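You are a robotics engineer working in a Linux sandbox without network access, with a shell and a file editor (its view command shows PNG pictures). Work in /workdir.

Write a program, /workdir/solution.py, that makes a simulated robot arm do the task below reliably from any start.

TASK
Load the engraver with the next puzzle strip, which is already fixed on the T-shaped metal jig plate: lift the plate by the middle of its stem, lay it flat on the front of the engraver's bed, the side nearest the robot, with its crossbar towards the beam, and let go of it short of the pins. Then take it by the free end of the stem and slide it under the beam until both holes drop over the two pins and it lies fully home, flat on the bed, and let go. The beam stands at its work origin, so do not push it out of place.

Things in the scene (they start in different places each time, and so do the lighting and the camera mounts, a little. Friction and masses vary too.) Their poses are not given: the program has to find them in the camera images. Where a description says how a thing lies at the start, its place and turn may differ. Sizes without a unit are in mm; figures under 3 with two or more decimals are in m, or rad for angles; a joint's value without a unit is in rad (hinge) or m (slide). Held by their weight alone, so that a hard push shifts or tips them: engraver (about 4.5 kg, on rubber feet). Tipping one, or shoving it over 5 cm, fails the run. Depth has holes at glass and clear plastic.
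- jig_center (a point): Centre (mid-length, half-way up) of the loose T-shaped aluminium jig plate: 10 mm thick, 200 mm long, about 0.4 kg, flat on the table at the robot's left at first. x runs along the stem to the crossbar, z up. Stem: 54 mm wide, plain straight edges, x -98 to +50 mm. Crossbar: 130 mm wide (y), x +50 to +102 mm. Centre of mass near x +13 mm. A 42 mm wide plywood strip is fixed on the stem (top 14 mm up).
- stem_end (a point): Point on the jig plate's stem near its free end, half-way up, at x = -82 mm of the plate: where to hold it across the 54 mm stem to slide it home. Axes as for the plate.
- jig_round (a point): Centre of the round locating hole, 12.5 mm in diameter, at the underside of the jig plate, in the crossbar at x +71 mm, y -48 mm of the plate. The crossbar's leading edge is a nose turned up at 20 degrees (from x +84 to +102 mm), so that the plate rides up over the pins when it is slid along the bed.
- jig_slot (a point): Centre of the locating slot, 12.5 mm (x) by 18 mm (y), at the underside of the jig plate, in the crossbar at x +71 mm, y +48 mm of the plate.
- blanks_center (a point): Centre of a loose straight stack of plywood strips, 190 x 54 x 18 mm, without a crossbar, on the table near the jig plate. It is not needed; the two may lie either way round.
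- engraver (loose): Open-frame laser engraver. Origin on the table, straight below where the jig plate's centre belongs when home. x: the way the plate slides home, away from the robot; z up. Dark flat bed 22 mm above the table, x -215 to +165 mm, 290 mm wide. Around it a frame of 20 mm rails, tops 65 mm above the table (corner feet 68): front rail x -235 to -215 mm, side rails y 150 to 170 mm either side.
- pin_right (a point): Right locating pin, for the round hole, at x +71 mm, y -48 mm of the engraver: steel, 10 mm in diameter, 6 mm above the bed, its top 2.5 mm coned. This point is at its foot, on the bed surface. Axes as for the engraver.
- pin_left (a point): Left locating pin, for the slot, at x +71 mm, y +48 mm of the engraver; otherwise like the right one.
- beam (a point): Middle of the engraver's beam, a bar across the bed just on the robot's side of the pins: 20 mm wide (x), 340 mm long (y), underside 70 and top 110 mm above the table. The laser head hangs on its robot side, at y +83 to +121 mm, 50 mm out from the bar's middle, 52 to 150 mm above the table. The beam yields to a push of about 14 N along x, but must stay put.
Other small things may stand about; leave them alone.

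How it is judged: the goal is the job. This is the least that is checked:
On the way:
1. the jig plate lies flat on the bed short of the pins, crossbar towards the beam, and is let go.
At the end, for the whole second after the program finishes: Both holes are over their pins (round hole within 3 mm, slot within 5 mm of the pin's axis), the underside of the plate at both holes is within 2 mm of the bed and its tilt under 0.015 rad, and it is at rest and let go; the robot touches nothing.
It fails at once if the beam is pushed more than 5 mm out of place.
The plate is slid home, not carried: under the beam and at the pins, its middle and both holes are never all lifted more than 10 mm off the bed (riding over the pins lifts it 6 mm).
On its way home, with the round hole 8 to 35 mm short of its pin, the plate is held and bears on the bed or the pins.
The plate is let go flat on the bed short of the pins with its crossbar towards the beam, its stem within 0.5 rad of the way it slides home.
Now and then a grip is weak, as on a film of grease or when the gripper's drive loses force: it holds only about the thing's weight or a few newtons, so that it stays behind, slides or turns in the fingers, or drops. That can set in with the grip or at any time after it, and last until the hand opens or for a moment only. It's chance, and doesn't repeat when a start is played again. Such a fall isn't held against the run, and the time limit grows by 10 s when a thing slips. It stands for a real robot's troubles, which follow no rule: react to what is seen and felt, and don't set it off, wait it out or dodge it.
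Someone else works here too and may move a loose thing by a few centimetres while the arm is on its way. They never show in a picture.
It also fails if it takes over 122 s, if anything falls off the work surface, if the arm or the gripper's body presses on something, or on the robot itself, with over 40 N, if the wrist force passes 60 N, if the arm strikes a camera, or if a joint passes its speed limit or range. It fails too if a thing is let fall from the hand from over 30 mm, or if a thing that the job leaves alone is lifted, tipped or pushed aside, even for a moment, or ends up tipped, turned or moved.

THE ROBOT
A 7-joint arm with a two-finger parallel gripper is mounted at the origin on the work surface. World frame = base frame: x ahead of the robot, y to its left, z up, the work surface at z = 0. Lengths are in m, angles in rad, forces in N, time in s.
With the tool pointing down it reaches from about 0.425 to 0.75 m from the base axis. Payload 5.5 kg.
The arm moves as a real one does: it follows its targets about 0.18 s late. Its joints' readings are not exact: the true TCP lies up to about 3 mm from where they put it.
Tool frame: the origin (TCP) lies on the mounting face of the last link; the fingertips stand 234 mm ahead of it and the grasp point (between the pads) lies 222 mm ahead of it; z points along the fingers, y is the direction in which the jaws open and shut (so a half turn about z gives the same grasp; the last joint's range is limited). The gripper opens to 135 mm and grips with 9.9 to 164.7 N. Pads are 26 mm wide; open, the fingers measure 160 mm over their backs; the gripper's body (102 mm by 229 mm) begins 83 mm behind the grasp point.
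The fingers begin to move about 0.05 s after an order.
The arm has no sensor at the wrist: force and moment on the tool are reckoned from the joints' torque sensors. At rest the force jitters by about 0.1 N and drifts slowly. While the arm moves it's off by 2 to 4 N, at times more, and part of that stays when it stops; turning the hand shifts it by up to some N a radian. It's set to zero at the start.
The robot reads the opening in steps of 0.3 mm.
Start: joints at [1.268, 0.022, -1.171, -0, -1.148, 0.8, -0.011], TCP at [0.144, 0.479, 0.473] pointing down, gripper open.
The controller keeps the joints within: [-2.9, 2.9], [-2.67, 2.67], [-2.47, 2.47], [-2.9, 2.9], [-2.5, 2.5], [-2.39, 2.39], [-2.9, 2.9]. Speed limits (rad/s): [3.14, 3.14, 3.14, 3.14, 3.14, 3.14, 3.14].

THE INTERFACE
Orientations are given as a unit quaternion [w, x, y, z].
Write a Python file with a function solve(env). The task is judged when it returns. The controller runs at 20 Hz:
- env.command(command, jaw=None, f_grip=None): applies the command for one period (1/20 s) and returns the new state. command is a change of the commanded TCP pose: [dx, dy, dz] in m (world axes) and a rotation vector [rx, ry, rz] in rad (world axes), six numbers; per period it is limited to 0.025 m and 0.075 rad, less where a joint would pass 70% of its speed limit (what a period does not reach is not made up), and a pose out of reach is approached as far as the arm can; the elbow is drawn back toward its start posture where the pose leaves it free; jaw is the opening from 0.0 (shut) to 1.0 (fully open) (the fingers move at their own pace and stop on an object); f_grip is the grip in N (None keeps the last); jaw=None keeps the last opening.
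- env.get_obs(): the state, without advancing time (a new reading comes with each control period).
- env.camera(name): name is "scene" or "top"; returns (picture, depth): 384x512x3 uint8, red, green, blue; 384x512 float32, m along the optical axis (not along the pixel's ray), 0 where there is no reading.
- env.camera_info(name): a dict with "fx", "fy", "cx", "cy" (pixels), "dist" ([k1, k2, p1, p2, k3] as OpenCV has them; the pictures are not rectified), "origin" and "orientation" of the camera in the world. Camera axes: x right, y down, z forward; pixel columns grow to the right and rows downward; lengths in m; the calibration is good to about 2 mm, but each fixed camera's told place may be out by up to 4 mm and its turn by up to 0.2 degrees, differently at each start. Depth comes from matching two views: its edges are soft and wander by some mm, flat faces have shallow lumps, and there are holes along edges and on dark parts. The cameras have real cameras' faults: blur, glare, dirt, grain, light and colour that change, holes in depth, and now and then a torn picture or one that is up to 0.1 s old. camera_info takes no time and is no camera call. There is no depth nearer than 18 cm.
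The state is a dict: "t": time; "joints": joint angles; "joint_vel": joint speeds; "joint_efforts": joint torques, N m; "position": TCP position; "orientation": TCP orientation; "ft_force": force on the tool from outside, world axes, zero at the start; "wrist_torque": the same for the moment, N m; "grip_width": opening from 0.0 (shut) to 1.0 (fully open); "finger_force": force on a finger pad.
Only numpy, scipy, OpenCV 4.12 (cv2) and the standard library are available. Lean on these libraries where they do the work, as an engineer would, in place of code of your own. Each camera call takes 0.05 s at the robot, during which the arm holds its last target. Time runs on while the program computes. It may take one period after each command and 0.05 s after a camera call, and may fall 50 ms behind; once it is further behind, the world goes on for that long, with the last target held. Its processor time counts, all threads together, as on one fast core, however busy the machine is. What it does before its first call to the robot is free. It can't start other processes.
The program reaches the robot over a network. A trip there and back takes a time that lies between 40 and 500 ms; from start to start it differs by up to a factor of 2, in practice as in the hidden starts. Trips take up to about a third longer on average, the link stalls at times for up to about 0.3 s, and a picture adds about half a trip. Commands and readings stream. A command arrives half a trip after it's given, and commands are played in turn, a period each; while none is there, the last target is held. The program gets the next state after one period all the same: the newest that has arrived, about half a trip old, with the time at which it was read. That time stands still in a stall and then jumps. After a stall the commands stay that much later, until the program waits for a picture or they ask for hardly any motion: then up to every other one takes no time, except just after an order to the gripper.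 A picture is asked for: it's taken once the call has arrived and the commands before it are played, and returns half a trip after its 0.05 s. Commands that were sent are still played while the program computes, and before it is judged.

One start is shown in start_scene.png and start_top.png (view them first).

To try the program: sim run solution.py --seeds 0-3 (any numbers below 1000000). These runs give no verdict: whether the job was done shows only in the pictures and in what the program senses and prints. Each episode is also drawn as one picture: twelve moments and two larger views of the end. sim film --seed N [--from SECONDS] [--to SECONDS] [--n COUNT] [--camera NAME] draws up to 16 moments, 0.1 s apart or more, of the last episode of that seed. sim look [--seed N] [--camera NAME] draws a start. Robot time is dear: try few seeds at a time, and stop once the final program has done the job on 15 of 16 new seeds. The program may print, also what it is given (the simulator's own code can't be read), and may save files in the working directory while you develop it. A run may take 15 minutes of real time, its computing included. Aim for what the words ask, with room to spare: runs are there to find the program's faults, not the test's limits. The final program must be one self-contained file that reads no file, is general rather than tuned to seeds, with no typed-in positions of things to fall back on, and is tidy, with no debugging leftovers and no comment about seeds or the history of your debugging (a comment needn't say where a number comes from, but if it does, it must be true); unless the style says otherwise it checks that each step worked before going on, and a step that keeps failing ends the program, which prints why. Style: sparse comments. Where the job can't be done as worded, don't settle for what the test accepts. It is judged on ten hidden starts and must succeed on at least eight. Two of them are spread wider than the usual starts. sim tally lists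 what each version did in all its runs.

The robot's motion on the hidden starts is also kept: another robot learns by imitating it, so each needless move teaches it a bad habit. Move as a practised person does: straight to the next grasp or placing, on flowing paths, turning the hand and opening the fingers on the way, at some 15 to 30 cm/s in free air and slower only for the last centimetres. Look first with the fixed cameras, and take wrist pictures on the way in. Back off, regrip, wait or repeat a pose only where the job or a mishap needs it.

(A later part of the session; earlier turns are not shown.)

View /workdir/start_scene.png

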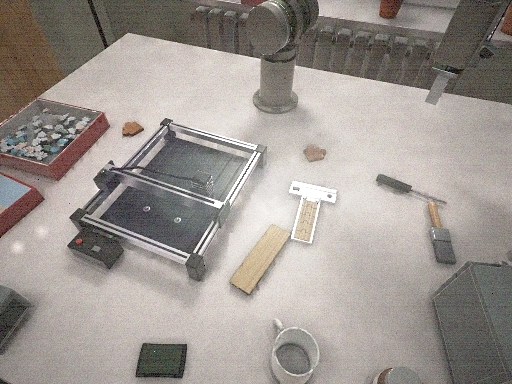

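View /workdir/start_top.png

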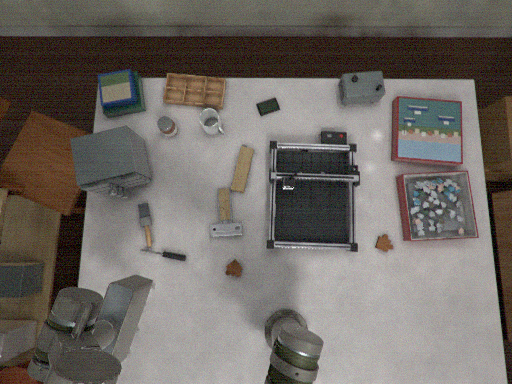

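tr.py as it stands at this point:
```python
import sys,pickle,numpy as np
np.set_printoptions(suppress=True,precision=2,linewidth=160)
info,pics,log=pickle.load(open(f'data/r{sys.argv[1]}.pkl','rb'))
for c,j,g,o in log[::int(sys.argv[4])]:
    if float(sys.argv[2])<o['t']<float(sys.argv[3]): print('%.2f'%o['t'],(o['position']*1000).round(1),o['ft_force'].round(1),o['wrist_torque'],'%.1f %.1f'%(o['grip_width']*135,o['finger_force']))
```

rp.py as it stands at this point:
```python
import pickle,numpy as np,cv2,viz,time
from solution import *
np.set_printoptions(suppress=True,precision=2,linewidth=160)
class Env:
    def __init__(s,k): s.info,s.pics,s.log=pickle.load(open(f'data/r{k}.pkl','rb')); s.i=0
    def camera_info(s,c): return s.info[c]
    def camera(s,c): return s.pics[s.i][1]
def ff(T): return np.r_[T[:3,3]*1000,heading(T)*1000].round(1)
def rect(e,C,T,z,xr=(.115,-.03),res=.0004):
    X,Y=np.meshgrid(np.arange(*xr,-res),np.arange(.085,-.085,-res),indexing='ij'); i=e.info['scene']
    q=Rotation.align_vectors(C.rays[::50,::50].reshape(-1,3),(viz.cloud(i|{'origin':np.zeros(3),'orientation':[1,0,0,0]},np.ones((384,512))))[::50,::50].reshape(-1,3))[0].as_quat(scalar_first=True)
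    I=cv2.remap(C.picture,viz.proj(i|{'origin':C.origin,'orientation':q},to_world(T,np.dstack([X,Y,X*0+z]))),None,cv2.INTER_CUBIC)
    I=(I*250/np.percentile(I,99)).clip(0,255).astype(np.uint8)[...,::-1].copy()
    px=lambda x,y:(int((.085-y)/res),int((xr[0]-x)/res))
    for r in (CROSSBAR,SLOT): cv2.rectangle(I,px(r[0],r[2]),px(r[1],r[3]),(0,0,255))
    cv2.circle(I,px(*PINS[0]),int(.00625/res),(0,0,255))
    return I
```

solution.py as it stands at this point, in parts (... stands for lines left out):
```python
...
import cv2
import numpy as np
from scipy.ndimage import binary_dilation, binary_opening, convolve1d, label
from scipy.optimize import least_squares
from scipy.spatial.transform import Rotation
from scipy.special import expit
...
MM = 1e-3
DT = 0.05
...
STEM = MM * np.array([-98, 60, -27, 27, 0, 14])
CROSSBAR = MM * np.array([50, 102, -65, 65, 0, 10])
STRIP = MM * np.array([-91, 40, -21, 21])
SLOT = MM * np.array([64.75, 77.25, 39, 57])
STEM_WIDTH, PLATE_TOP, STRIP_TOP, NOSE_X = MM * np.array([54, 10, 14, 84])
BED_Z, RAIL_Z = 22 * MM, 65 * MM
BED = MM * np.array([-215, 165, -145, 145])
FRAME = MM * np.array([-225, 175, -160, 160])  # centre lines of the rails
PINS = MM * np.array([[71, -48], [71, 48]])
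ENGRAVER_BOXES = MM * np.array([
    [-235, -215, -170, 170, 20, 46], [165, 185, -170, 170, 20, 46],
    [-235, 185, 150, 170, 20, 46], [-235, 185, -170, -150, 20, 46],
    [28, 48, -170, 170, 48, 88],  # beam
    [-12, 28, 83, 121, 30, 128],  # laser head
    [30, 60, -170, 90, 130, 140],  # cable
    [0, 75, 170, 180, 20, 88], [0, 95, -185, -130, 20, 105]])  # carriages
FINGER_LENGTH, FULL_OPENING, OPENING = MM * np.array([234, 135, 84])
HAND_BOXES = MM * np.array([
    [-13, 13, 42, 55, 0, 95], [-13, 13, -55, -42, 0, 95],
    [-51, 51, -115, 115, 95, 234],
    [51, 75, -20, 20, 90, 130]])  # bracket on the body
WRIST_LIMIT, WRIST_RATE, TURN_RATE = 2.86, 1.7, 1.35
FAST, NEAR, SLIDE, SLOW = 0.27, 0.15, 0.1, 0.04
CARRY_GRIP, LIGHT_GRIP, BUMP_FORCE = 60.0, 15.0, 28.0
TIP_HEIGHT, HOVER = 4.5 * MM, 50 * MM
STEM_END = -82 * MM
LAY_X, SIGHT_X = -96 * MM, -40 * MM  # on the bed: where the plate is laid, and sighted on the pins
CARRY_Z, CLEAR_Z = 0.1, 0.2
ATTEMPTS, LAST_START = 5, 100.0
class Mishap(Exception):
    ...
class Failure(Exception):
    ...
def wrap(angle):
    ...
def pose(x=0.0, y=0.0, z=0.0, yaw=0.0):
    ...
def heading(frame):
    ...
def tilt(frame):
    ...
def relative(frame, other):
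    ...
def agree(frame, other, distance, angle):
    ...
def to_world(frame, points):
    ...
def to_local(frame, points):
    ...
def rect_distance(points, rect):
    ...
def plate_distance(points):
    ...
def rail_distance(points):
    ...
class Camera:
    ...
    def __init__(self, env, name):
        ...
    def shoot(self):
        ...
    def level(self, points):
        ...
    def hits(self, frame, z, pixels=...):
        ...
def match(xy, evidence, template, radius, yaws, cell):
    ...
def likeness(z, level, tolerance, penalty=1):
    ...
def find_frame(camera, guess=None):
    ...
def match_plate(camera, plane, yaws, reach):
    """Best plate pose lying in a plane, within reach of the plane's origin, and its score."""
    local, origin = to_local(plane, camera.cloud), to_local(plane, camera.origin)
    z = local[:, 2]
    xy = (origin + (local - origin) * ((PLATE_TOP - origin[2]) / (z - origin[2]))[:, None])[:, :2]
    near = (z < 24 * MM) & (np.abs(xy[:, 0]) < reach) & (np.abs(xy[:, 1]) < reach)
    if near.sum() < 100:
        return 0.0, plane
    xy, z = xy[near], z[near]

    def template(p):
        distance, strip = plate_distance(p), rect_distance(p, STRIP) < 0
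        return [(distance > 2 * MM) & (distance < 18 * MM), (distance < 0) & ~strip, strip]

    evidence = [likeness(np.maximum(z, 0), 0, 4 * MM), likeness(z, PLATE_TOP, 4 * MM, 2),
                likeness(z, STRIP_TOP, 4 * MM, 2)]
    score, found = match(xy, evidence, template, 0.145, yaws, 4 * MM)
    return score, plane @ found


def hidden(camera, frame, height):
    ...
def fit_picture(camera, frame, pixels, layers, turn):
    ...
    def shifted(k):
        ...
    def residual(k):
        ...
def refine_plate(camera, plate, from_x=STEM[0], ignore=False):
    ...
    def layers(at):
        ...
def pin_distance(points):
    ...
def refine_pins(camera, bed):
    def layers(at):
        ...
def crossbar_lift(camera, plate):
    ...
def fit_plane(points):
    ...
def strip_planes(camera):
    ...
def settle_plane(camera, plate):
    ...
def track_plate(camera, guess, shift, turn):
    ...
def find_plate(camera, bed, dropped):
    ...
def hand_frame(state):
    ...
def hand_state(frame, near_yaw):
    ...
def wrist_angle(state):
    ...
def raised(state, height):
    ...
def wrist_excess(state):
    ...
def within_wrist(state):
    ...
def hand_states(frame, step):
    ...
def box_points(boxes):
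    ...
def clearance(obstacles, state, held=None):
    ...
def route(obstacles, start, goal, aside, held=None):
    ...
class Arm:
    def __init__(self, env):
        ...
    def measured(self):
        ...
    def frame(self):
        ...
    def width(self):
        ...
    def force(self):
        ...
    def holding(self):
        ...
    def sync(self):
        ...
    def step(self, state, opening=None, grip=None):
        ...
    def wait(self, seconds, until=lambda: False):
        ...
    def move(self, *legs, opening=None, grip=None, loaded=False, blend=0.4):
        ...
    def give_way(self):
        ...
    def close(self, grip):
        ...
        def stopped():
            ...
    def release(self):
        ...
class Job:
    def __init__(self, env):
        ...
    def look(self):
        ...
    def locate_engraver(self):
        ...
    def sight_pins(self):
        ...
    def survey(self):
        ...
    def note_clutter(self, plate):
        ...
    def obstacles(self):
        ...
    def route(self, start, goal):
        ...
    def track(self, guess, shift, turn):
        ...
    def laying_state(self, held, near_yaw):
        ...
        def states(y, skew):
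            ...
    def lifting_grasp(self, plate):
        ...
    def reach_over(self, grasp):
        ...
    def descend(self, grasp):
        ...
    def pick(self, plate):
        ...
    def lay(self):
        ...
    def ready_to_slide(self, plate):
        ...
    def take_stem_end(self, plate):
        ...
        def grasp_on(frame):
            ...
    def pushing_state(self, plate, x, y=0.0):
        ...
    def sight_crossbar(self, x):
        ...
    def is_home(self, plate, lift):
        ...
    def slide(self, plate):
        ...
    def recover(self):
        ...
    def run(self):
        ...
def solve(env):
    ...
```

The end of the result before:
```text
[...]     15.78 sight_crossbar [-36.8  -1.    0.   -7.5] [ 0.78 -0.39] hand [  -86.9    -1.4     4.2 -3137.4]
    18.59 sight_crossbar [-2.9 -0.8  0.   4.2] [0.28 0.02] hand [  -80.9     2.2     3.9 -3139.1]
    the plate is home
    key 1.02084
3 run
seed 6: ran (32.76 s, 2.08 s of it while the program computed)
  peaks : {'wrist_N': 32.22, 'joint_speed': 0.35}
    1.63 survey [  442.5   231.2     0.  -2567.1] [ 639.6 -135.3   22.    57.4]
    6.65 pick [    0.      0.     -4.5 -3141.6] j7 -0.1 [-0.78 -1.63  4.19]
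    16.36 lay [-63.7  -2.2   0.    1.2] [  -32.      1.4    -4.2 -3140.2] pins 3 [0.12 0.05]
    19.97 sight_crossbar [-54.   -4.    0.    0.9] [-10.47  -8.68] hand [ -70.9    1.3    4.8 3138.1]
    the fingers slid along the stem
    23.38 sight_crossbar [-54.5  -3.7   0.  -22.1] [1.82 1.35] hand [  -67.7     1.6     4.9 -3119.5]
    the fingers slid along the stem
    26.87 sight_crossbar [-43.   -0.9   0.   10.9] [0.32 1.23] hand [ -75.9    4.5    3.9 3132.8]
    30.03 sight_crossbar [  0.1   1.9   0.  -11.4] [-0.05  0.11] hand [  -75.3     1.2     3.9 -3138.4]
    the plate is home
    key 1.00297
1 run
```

```bash
cd /workdir; python3 - <<'E'
import pickle,cv2,numpy as np
np.set_printoptions(suppress=True,precision=1)
rows=[]
for k,ix in (('1.00297',(2,3,4,5)),('1.02084',(1,2,3,4)),('1.00149',(1,2,3,4)),('1.00383',(1,2,3,4))):
    info,pics,log=pickle.load(open(f'data/r{k}.pkl','rb'))
    rows.append(np.hstack([cv2.resize(pics[i][1][0][110:280,90:260,::-1],None,fx=2.6,fy=2.6,interpolation=cv2.INTER_CUBIC) for i in ix]))
    print(k)
    for c,j,g,o in [l for l in log if np.linalg.norm(l[3]['ft_force'])>10][::2]: print('%.2f'%o['t'],o['position']*1000,o['ft_force'],round(o['grip_width']*135,1))
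cv2.imwrite('pics/o.png',np.vstack(rows))
E
```

View /workdir/pics/o.png

```text
1.00297
6.92 [444.3 232.1 239.1] [-2.6 -2.4  9.4] 53.1
7.38 [444.5 232.3 239.1] [-2.8 -2.5 12.3] 53.1
7.48 [444.5 232.3 239.1] [-2.9 -2.5 12.3] 53.1
13.99 [ 544.  -141.3  264.1] [-7.  -1.6 18. ] 53.4
14.07 [ 544.  -141.3  264. ] [-9.4 -0.7 26.2] 53.4
20.00 [ 514.  -145.1  260.7] [-6.6 -2.9  7.1] 53.7
20.07 [ 514.  -145.1  260.8] [-6.7 -3.   7.1] 53.7
20.15 [ 514.  -145.1  260.7] [-6.7 -2.9  7.1] 53.7
20.15 [ 514.  -145.1  260.7] [-6.7 -2.9  7.1] 53.7
20.38 [ 514.  -145.1  260.7] [-6.7 -3.   7.1] 53.7
20.52 [ 514.  -145.1  260.8] [-6.7 -2.9  7.2] 53.7
20.62 [ 514.  -145.1  260.8] [-6.7 -3.   7.1] 53.7
23.43 [ 518.  -141.5  260.9] [-7.5 -3.   6.5] 54.0
23.59 [ 518.  -141.5  260.9] [-7.5 -3.   6.5] 54.0
23.69 [ 518.  -141.5  260.9] [-7.5 -3.   6.5] 54.0
23.75 [ 518.  -141.5  260.9] [-7.5 -3.   6.5] 54.0
23.89 [ 518.  -141.5  260.9] [-7.4 -3.   6.4] 54.0
28.41 [ 545.8 -137.2  260.2] [-8.8 -2.2  5.2] 53.7
1.02084
6.85 [585.6 375.3 238.8] [-3.  -2.4 13.1] 53.1
6.93 [585.6 375.4 238.8] [-3.1 -2.4 13.1] 53.1
14.53 [ 375.7 -153.9  260. ] [-5.1  3.9 19.3] 53.7
14.64 [ 380.7 -154.5  260. ] [-3.3  1.3 14. ] 53.7
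14.75 [ 388.5 -154.5  260. ] [-4.4  1.4 12.1] 53.7
14.85 [ 397.1 -154.2  260. ] [-4.5  0.8 12.3] 53.7
14.94 [ 405.4 -153.9  260.1] [-3.4  0.8 11.2] 53.7
15.05 [ 414.7 -153.5  260.1] [-4.3  2.2 12.1] 53.7
15.85 [ 428.1 -152.9  260.2] [-4.2  1.6 13.4] 53.7
15.96 [ 428.1 -152.9  260.1] [-4.1  1.7 13.4] 53.7
16.05 [ 428.1 -152.9  260.1] [-4.2  1.7 13.4] 53.7
16.14 [ 428.1 -152.9  260.1] [-4.1  1.7 13.5] 53.7
16.25 [ 428.1 -152.9  260.1] [-4.1  1.7 13.4] 53.7
16.35 [ 428.2 -152.9  260.1] [-4.6  2.3 13.9] 53.7
16.44 [ 429.2 -152.9  260.1] [-3.1  2.4 12.4] 53.7
16.55 [ 431.2 -152.8  260.1] [-3.4  1.2 12.9] 53.7
16.65 [ 434.1 -152.6  260.1] [-4.1  1.  11.7] 53.7
16.73 [ 436.7 -152.5  260.2] [-5.3  0.1 12.2] 53.7
16.79 [ 439.1 -152.4  260.2] [-5.7 -0.3 12.6] 53.7
16.94 [ 444.3 -152.3  260.3] [-6.3 -0.2 13.6] 53.7
17.03 [ 447.7 -152.2  260.3] [-5.8  0.3 11.5] 53.7
17.14 [ 451.3 -152.1  260.4] [-6.6  0.8 12.8] 53.7
17.24 [ 453.8 -152.   260.4] [-4.2  0.7 10.9] 53.7
17.36 [ 457.5 -151.9  260.4] [-4.7  1.  11.6] 53.7
17.43 [ 460.  -151.8  260.4] [-4.   0.6  9.7] 53.7
1.00149
7.52 [475.3 260.8 238.5] [-6.5 -3.7  8.3] 53.1
7.60 [475.3 260.8 238.5] [-8.2 -4.6 11. ] 53.1
7.68 [475.3 260.8 238.5] [-8.2 -4.6 10.9] 53.1
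7.82 [475.4 260.8 238.5] [-8.2 -4.5 10.9] 53.1
8.01 [475.3 260.8 246. ] [-5.8 -4.2 -7.1] 53.1
15.77 [352.7 -79.2 260.1] [-2.6 -1.6 22.4] 53.7
15.83 [356.2 -79.8 260.1] [-4.3 -3.2 21.3] 53.7
15.97 [366.5 -80.3 260.2] [-2.1 -2.5 19.4] 53.7
16.07 [375.3 -80.4 260.2] [-2.4 -3.  18.7] 53.7
17.19 [403.4 -80.6 260.3] [-1.9 -2.9 18.4] 53.7
17.27 [403.4 -80.6 260.3] [-1.9 -2.9 18.3] 53.7
17.40 [403.4 -80.6 260.3] [-2.  -3.  18.4] 53.7
17.48 [403.4 -80.6 260.3] [-1.9 -3.  18.2] 53.7
17.59 [403.4 -80.6 260.3] [-1.9 -3.  18.2] 53.7
17.70 [403.3 -80.6 260.3] [-1.9 -3.  18.2] 53.7
17.79 [403.4 -80.6 260.3] [-2.  -3.  18.2] 53.7
17.87 [403.5 -80.6 260.3] [-1.5 -2.7 17.9] 53.7
17.98 [405.1 -80.6 260.3] [-1.3 -4.1 18. ] 53.7
18.09 [407.7 -80.4 260.3] [-1.4 -3.3 19.3] 53.7
18.18 [410.4 -80.3 260.4] [-1.9 -3.3 17.4] 53.7
18.30 [414.3 -80.1 260.4] [-2.7 -4.6 19.5] 53.7
18.39 [417.6 -80.  260.4] [-4.1 -4.8 20.3] 53.7
18.49 [421.5 -79.8 260.4] [-3.3 -3.9 20.9] 53.7
18.60 [425.8 -79.6 260.4] [-3.9 -4.1 20.4] 53.7
18.68 [428.8 -79.5 260.5] [-5.5 -3.  20.5] 53.7
18.77 [432.3 -79.4 260.6] [-1.7 -2.9 16.5] 53.7
18.87 [436.2 -79.2 260.6] [-1.4 -4.5 17.3] 53.7
18.96 [439.5 -79.1 260.6] [-0.2 -4.9 16.4] 53.7
19.13 [443.7 -78.9 260.2] [ 0.1 -4.5 13.1] 53.7
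19.24 [444.6 -78.8 260.2] [-0.5 -3.2 13. ] 53.7
1.00383
6.72 [398.4 357.1 238. ] [-2.1  3.1 11.9] 53.4
6.82 [398.4 357.  238. ] [-2.6  2.6 13. ] 53.4
6.95 [398.4 357.1 238. ] [-2.7  2.6 13.9] 53.4
7.05 [398.5 357.1 238. ] [-2.   2.4 12.3] 53.4
7.09 [398.5 357.1 238. ] [-2.1  2.3 12.1] 53.4
7.24 [398.5 357.1 238. ] [-2.1  2.3 11.9] 53.4
7.33 [398.5 357.1 238. ] [-2.1  2.3 12. ] 53.4
```

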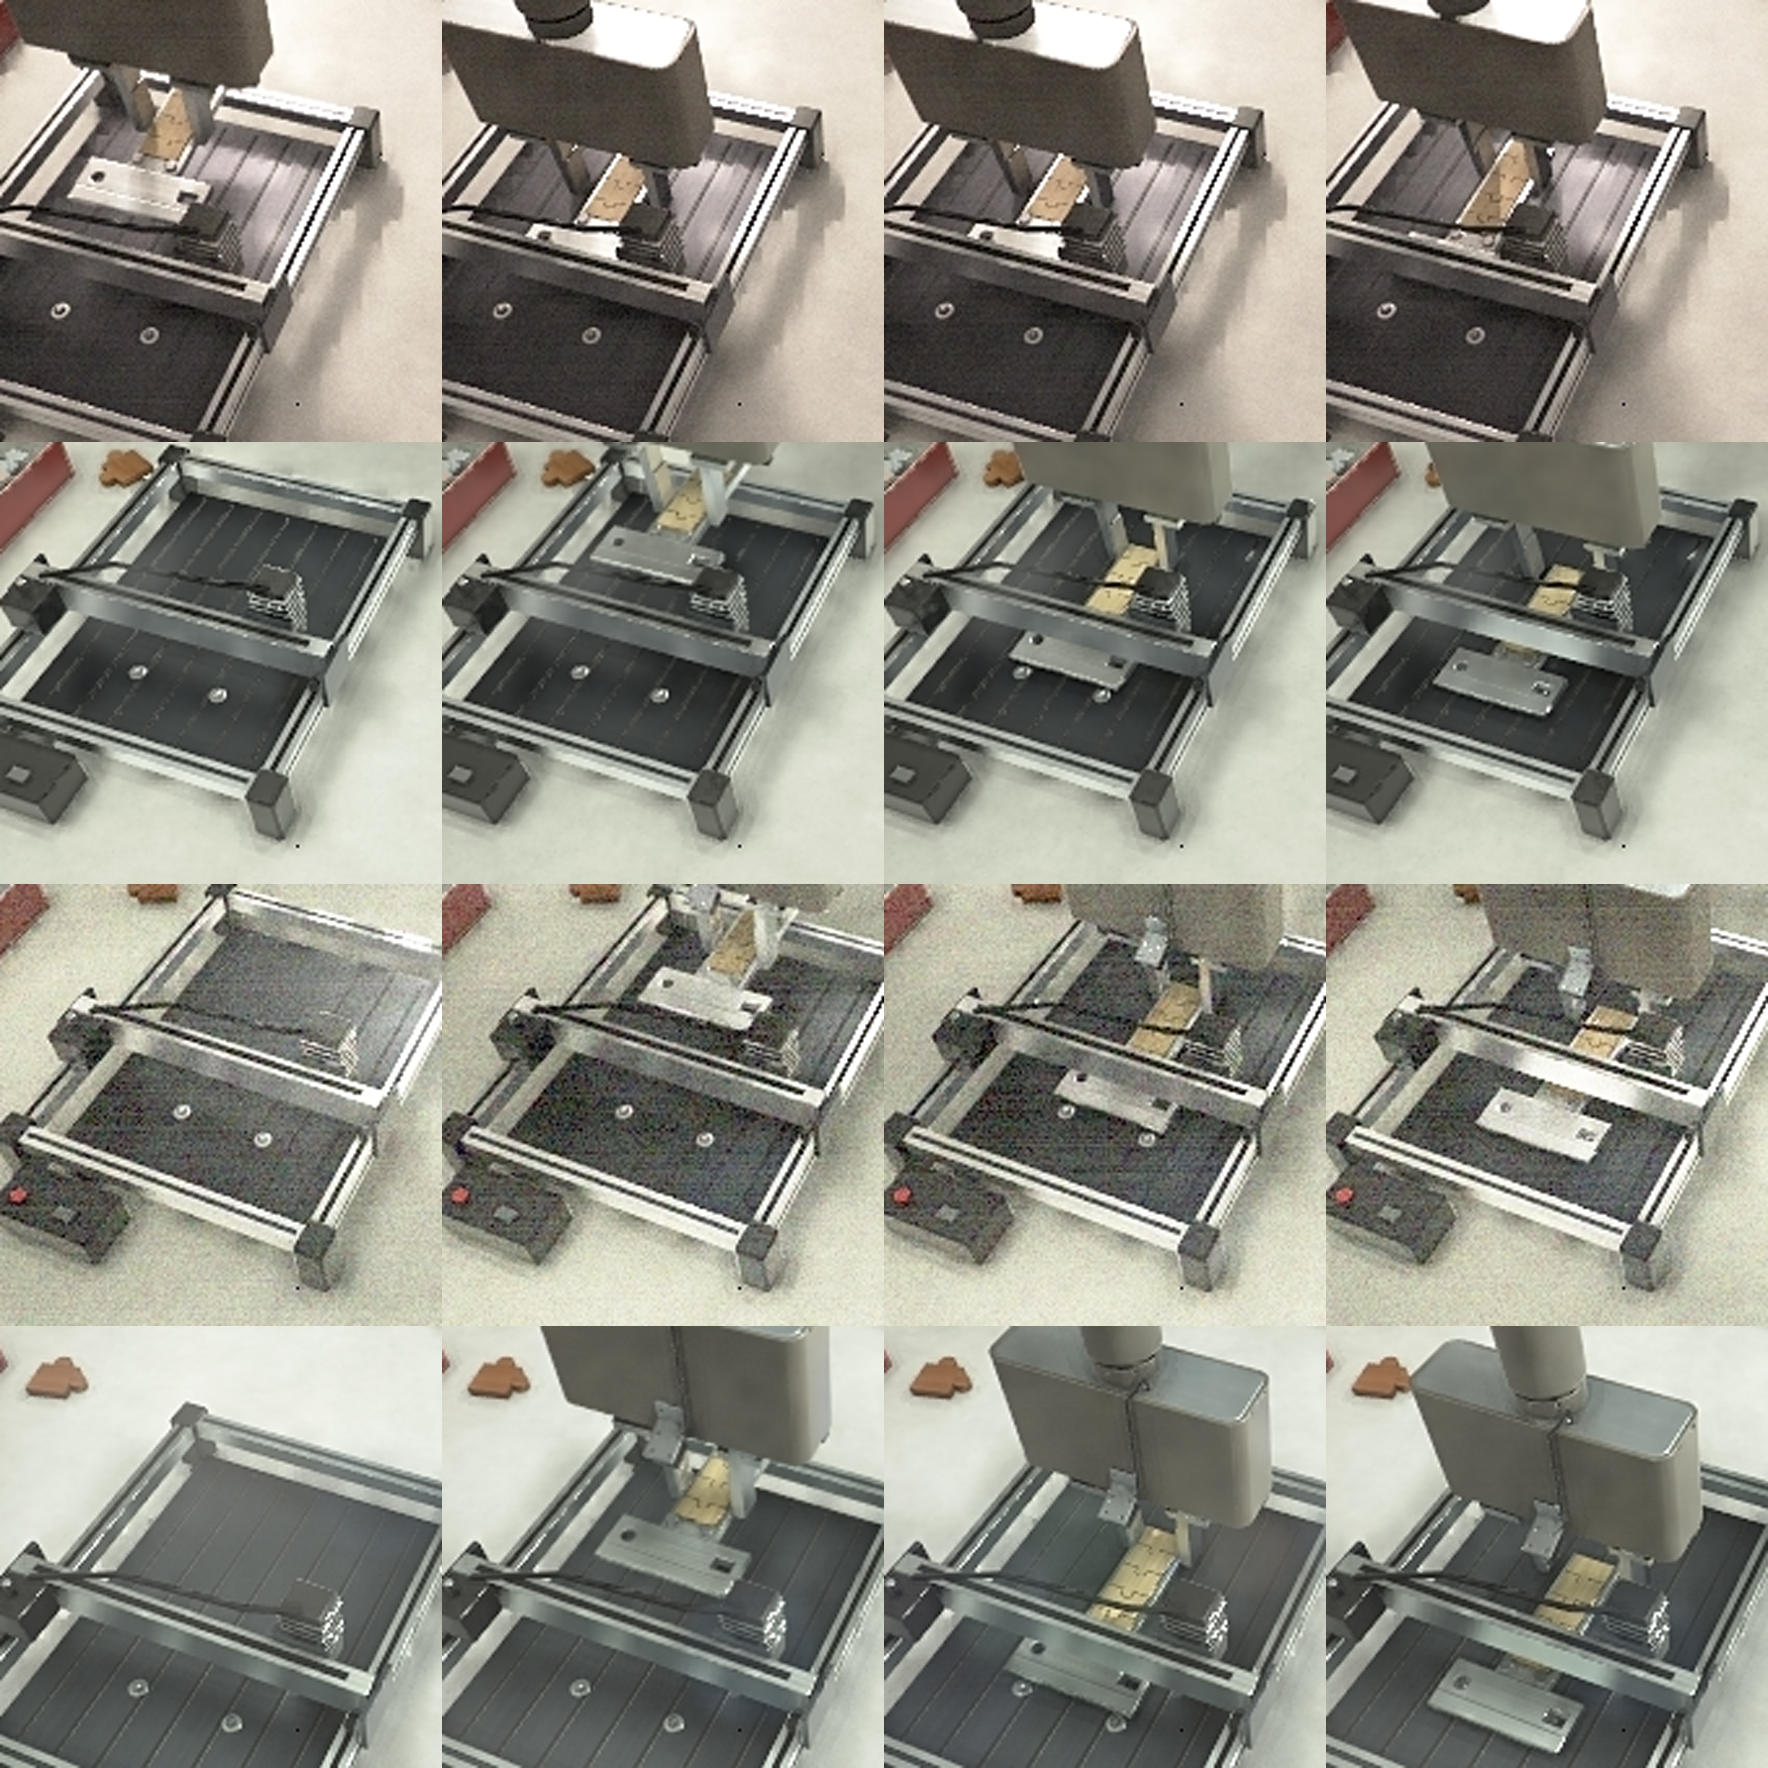

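```bash
cd /workdir; python3 tr.py 1.00297 6 17 4
python3 - <<'E'
s=open('solution.py').read()
s=s.replace('''[likeness(np.maximum(z, 0), 0, 4 * MM), likeness(z, PLATE_TOP, 4 * MM, 2),
                likeness(z, STRIP_TOP, 4 * MM, 2)]''','''[likeness(np.maximum(z, 0), 0, 4 * MM) - 1, 2 * likeness(z, PLATE_TOP, 4 * MM, 2),
                2 * likeness(z, STRIP_TOP, 4 * MM, 2)]''').replace("    evidence = [lik","    # Free space around the plate earns nothing, or a partly hidden plate would be drawn into the open.\n    evidence = [lik")
s=s.replace("(distance > 2 * MM) & (distance < 18 * MM)","(distance > 4 * MM) & (distance < 22 * MM)")
open('solution.py','w').write(s)
E
cat > t7.py <<'E'
from rp import *
import sys
def hand(o):
    t=pose(*o['position']); t[:3,:3]=Rotation.from_quat(o['orientation'],scalar_first=True).as_matrix(); return t@pose(z=.234)@np.diag([-1,1,-1,1])
ims=[]
for k in sys.argv[1:]:
    e=Env(k); C=Camera(e,'scene'); C.shoot(); F=find_frame(C); bed,q=refine_pins(C,F); s0,P=match_plate(C,pose(),np.arange(0,6.28,.12),.85)
    C.cloud=C.cloud[plate_distance(to_local(P,C.cloud))>.01]; s2=match_plate(C,pose(),np.arange(0,6.28,.12),.85)[0]
    e.i=1; C.shoot(); s,r=match_plate(C,P,np.arange(-.4,.41,.04),.18); print(k,'first %.2f false %.2f hover %.2f'%(s0,s2,s))
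    for e.i in range(2,len(e.pics)):
        C.shoot(); H=hand(e.pics[e.i][2]); G=H@pose(0,0,-.0045,0 if H[0,0]>0 else np.pi) if e.i==2 else bed@pose(-.04)
        s,r=match_plate(C,G,np.arange(-.2,.21,.04),.19); Q,q=refine_plate(C,r)
        print(' ',e.i,'%.2f %.2f'%(s,q),ff(relative(bed,r)),ff(relative(bed,Q)),ff(relative(bed,H)),crossbar_lift(C,Q)*1000)
    ims.append(rect(e,C,bed,.01))
cv2.imwrite('pics/o.png',np.hstack(ims[:4]))
E
python3 t7.py 1.00297 1.02084 1.00149 1.00383 1.02002 1.01690 1.00698 0.99436
```

View /workdir/pics/o.png

```text
6.08 [444.6 232.4 254.3] [ 0.9 -0.9  1.4] [ 0.22 -0.15 -0.2 ] 83.9 0.0
6.26 [444.3 232.2 242.8] [ 0.8 -0.1  1.6] [ 0.34 -0.14 -0.16] 83.9 0.0
6.48 [444.3 232.1 239.4] [-0.1 -1.3  0.8] [-0.03  0.02 -0.02] 69.9 0.0
6.65 [444.2 232.1 239.1] [-0.8 -1.6  4.2] [-0.14  0.24 -0.02] 53.1 60.0
6.88 [444.3 232.1 239.1] [-2.4 -2.3  8.8] [-0.35  0.64 -0.04] 53.1 60.0
7.06 [444.4 232.2 239.1] [-2.2 -1.9  6.9] [-0.23  0.58  0.05] 53.1 60.0
7.23 [444.5 232.3 239.1] [-1.7 -1.9  8.6] [-0.14  0.4   0.05] 53.1 60.0
7.48 [444.5 232.3 239.1] [-2.9 -2.5 12.3] [-0.27  0.73  0.05] 53.1 60.0
7.68 [444.1 232.1 246.5] [ 0.  -0.4 -6.6] [-0.18 -0.   -0.06] 53.1 60.0
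7.88 [444.7 232.2 286.8] [ 0.3 -0.  -2.7] [-0.05 -0.04 -0.01] 53.1 60.0
8.07 [444.4 224.7 320.9] [-0.2  0.1 -2.2] [-0.01  0.02  0.04] 53.1 60.0
8.26 [445.1 205.4 335. ] [ 1.4  0.  -3.5] [-0.21 -0.12 -0.16] 53.1 60.0
8.48 [444.  175.  337.8] [ 0.6 -2.1 -2.7] [-0.21 -0.17 -0.33] 53.1 60.0
8.68 [444.8 148.7 337.9] [ 0.9 -1.7 -3.5] [-0.24 -0.12 -0.32] 53.1 60.0
8.88 [446.8 120.1 337.9] [ 0.5 -3.2 -3.1] [-0.44 -0.18 -0.58] 53.1 60.0
9.07 [449.6  95.  337.9] [ 0.  -3.5 -3.5] [-0.53 -0.01 -0.63] 53.1 60.0
9.29 [454.   64.8 337.9] [-0.2 -4.6 -3.1] [-0.67 -0.03 -0.82] 53.1 60.0
9.47 [456.9  40.2 337.9] [-2.2 -3.4 -3. ] [-0.56  0.22 -0.71] 52.5 60.0
9.68 [461.6  12.  337.2] [-3.3 -3.7 -3.3] [-0.57  0.47 -0.87] 52.5 60.0
9.87 [469.2 -12.8 337.3] [-3.6 -3.  -3.6] [-0.4   0.58 -0.85] 52.5 60.0
10.07 [477.6 -40.9 337.4] [-3.9 -2.5 -2.6] [-0.48  0.55 -0.79] 52.5 60.0
10.27 [486.6 -66.8 337.5] [-3.9 -3.5 -3.7] [-0.47  0.62 -0.78] 52.5 60.0
10.48 [497.9 -95.9 337.7] [-3.5 -1.6 -2.2] [-0.45  0.58 -0.55] 52.5 60.0
11.61 [ 519.3 -142.   334.4] [-4.2 -2.2 -2.3] [-0.46  0.76 -0.4 ] 52.5 60.0
11.80 [ 519.3 -142.   334.4] [-4.1 -2.3 -2.1] [-0.51  0.78 -0.38] 52.5 60.0
12.01 [ 519.3 -142.   334.4] [-4.4 -2.  -2.1] [-0.45  0.83 -0.42] 53.4 15.0
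12.15 [ 519.4 -142.1  334.2] [-4.3 -2.3 -2.2] [-0.45  0.76 -0.45] 53.4 15.0
12.41 [ 528.5 -144.   326.6] [-5.8 -2.2 -1.3] [-0.54  1.03 -0.6 ] 53.4 15.0
12.60 [ 538.3 -142.5  316.7] [-3.4 -3.3 -2.5] [-0.6   0.62 -0.23] 53.4 15.0
12.81 [ 542.8 -141.2  309.9] [-4.9 -2.9 -3.6] [-0.42  0.74 -0.39] 53.4 15.0
13.01 [ 545.5 -141.4  305.2] [-4.8 -1.9 -2.2] [-0.39  0.84 -0.57] 53.4 15.0
13.20 [ 544.6 -141.   295.5] [-3.6 -2.1 -2.7] [-0.41  0.65 -0.3 ] 53.4 15.0
13.39 [ 544.2 -140.9  287. ] [-3.8 -2.6 -2.5] [-0.52  0.69 -0.27] 53.4 15.0
13.57 [ 544.1 -140.9  279.5] [-4.5 -4.1 -1.9] [-0.82  0.87 -0.24] 53.4 15.0
13.79 [ 544.1 -140.9  270.9] [-5.3 -2.9  0.6] [-0.52  0.87 -0.4 ] 53.4 15.0
13.99 [ 544.  -141.3  264.1] [-7.  -1.6 18. ] [-0.14  1.19 -0.38] 53.4 15.0
15.22 [ 544.1 -141.3  260.2] [-3.9 -1.6  1.6] [-0.42  0.72 -0.42] 83.9 0.0
16.39 [ 544.1 -141.3  260.2] [-3.9 -1.6  1.5] [-0.43  0.71 -0.41] 83.9 0.0
16.60 [ 544.  -141.3  260.2] [-3.8 -1.5  1.5] [-0.41  0.69 -0.4 ] 83.9 0.0
16.76 [ 544.1 -141.3  260.2] [-3.8 -1.7  1.5] [-0.42  0.68 -0.39] 83.9 0.0
1.00297 first 0.73 false 0.06 hover 0.49
  2 0.00 0.00 [-290.8 -153.5   74.2 -159.9] [-290.8 -153.5   74.2 -159.9] [ -120.9     0.4    78.6 -3141.4] [   nan -71.14]
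  3 0.21 0.84 [-98.   -2.7   0.   40. ] [-89.   -2.    0.    3.6] [ -95.8   -0.8    4.2 3141.4] [1.9  2.02]
  4 0.23 0.85 [-94.   -2.1   0.  -40. ] [-88.7  -2.    0.    9.7] [ -95.7   -0.8    4.2 3141.3] [1.53 2.26]
  5 0.22 0.69 [-70.   -3.7   0.   40. ] [-68.2  -3.9   0.    0.5] [-124.9   -2.8    4.8 3139.1] [nan nan]
  6 0.22 0.82 [-57.7  -2.7   0.  -40. ] [-54.4  -2.1   0.  -22.1] [ -122.      1.      4.9 -3141.6] [1.82 1.24]
  7 0.34 0.77 [-42.    1.7   0.   40. ] [-42.6  -0.1   0.   -1. ] [ -118.9     2.      3.9 -3139.4] [0.32 1.24]
  8 0.54 0.83 [2.  4.5 0.  0. ] [-0.2  2.   0.  -4.9] [ -75.2    4.7    3.9 3133.4] [-0.05  0.11]
1.02084 first 0.73 false 0.07 hover 0.59
  2 0.44 0.75 [-119.3    1.3   73.8    0.3] [-120.7    1.1   73.8  -11.3] [ -121.3    -0.7    78.3 -3141.3] [-0.81  2.08]
  3 0.37 0.86 [-37.5  -0.1   0.    0. ] [-36.5   0.4   0.  -12.4] [-123.7   -1.2    4.2 3138.3] [ 0.78 -0.39]
  4 0.54 0.82 [-1.8  1.   0.   0. ] [-3.1 -1.   0.   3.2] [  -83.8     0.7     3.9 -3134.9] [0.28 0.02]
1.00149 first 0.68 false 0.02 hover 0.59
  2 0.38 0.79 [-114.5    3.3   73.5    0.6] [-116.7    0.2   73.5   12.8] [-120.6    1.2   78.     0.6] [-0.56  1.98]
  3 0.34 0.83 [-38.   -3.2   0.    0. ] [-40.4  -3.8   0.   -0.6] [-124.2   -3.6    4.3   -3.1] [ 0.85 -0.42]
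  4 0.53 0.89 [2.  1.3 0.  0. ] [ 1.2 -1.4  0.  11.5] [-80.2   0.7   4.1  10.6] [0.22 0.51]
1.00383 first 0.73 false 0.08 hover 0.60
  2 0.42 0.76 [-118.9   -4.8   73.1    0.9] [-120.    -3.6   73.1    7.7] [-121.1    1.1   77.6    0.9] [1.91 2.38]
  3 0.47 0.86 [-38.   -2.6   0.   40. ] [-39.2  -4.3   0.   -5.2] [-121.7   -1.4    4.1   -1.5] [-0.19  0.64]
  4 0.59 0.77 [-1.7  2.6  0.   0. ] [-0.7  0.1  0.   2.2] [-83.3   3.4   4.3  -4.2] [0.75 0.55]
1.02002 first 0.71 false 0.04 hover 0.66
  2 0.16 0.82 [-114.7    2.    65.4   -0.4] [-119.2    0.9   65.4    8.9] [-124.9   -0.    69.9   -0.4] [2.62 4.7 ]
  3 0.26 0.86 [-98.    4.7   0.   40. ] [-86.3   3.    0.    4.2] [-177.1    0.3    3.8   -0.9] [0.54  nan]
  4 0.36 0.85 [-29.8  -1.5   0.   40. ] [-30.7   1.6   0.   -2.9] [-121.6   -1.7    3.9   -2.8] [ 0.74 -0.08]
  5 0.46 0.89 [ 2.4  0.5  0.  40. ] [1.3 0.8 0.  2.4] [-89.6  -2.1   4.   -1.1] [-0.31  0.18]
  6 0.46 0.89 [2.2 2.9 0.  0. ] [ 1.4  0.9  0.  -1.9] [-88.4  -0.8   4.1   1.9] [0.64 0.04]
  7 0.50 0.90 [2.2 0.8 0.  0. ] [1.3 0.6 0.  0.9] [-88.   -1.7  84.    1.1] [-0.35 -0.52]
1.01690 first 0.64 false 0.02 hover 0.65
  2 0.03 0.81 [-127.1   -0.8   65.3   -3.5] [-129.2   -3.4   65.3   -0.6] [-125.1    1.2   69.8   -3.5] [1.89 4.47]
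  3 0.31 0.84 [-101.9   -1.5    0.    40. ] [-96.6  -1.6   0.   -2.6] [-177.7    0.7    3.6   -5.3] [1.43 5.25]
  4 0.30 0.83 [-33.9  -2.8   0.    0. ] [-35.7  -0.7   0.   -4. ] [-118.2    0.8    4.    -4.1] [1.08 0.06]
  5 0.46 0.86 [ 2.1 -3.   0.   0. ] [ 0.2 -0.5  0.   4.9] [-82.1   1.1   4.1  -4.3] [ 0.33 -0.29]
  6 0.46 0.88 [ 2.1 -1.2  0.   0. ] [ 0.1 -0.2  0.  -2.3] [-81.7   1.    4.3  -4.4] [-0.16 -0.09]
  7 0.49 0.90 [2.1 1.7 0.  0. ] [-0.1 -0.6  0.   0.8] [-81.8   1.8  83.9  -4.4] [-1.02 -0.63]
1.00698 first 0.76 false 0.01 hover 0.66
  2 0.39 0.68 [-114.8   -0.8   66.1   80.6] [-119.3   -2.2   66.1   45.4] [-124.8    1.2   70.6    0.6] [-2.63 -1.19]
  3 0.30 0.77 [-89.9  -0.2   0.   80. ] [-92.2  -1.7   0.   31.5] [-177.6   -1.4    3.7   -1.6] [1.31 2.02]
  4 0.50 0.81 [-29.9  -0.3   0.    0. ] [-32.9  -0.4   0.    9. ] [-118.2    0.3    4.    -0.2] [0.44 0.11]
  5 0.55 0.79 [ 2.1  1.6  0.  40. ] [-3.7 -0.1  0.   3.3] [-83.7   1.    4.1  -0.7] [-0.26 -0.55]
  6 0.57 0.81 [-1.8  2.2  0.   0. ] [-3.9 -0.5  0.   1.6] [-83.8   1.    3.8  -0.7] [0.77 0.02]
  7 0.59 0.85 [ 2.1 -0.3  0.   0. ] [-3.4  0.   0.   0.8] [-83.6   0.9  83.9  -0.6] [0.59 0.25]
0.99436 first 0.82 false 0.05 hover 0.53
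  2 0.00 0.36 [-274.6 -161.5   65.6   42.1] [-276.3 -217.5   65.6  582.7] [-125.1    0.8   70.2    2.1] [nan nan]
  3 0.44 0.90 [-101.8    0.3    0.    40. ] [-98.8   2.3   0.    6.8] [-176.8   -1.3    3.5    0. ] [1.88  nan]
  4 0.34 0.86 [-41.9   0.8   0.   40. ] [-39.1   3.5   0.   12.5] [-118.8   -0.     4.1    0.6] [0.48 0.57]
  5 0.16 0.87 [-5.8 -3.7  0.   0. ] [-5.6 -1.9  0.  -0.1] [-83.   -3.1   4.2   1.1] [4.82 4.79]
  6 0.51 0.90 [2.2 0.6 0.  0. ] [-0.1 -0.1  0.   5.9] [-83.4  -3.2   4.6   1. ] [-0.27  0.1 ]
  7 0.58 0.89 [2.2 0.1 0.  0. ] [-0.3 -0.2  0.   5.8] [-83.5  -3.2  84.    1.1] [0.81 0.44]
```

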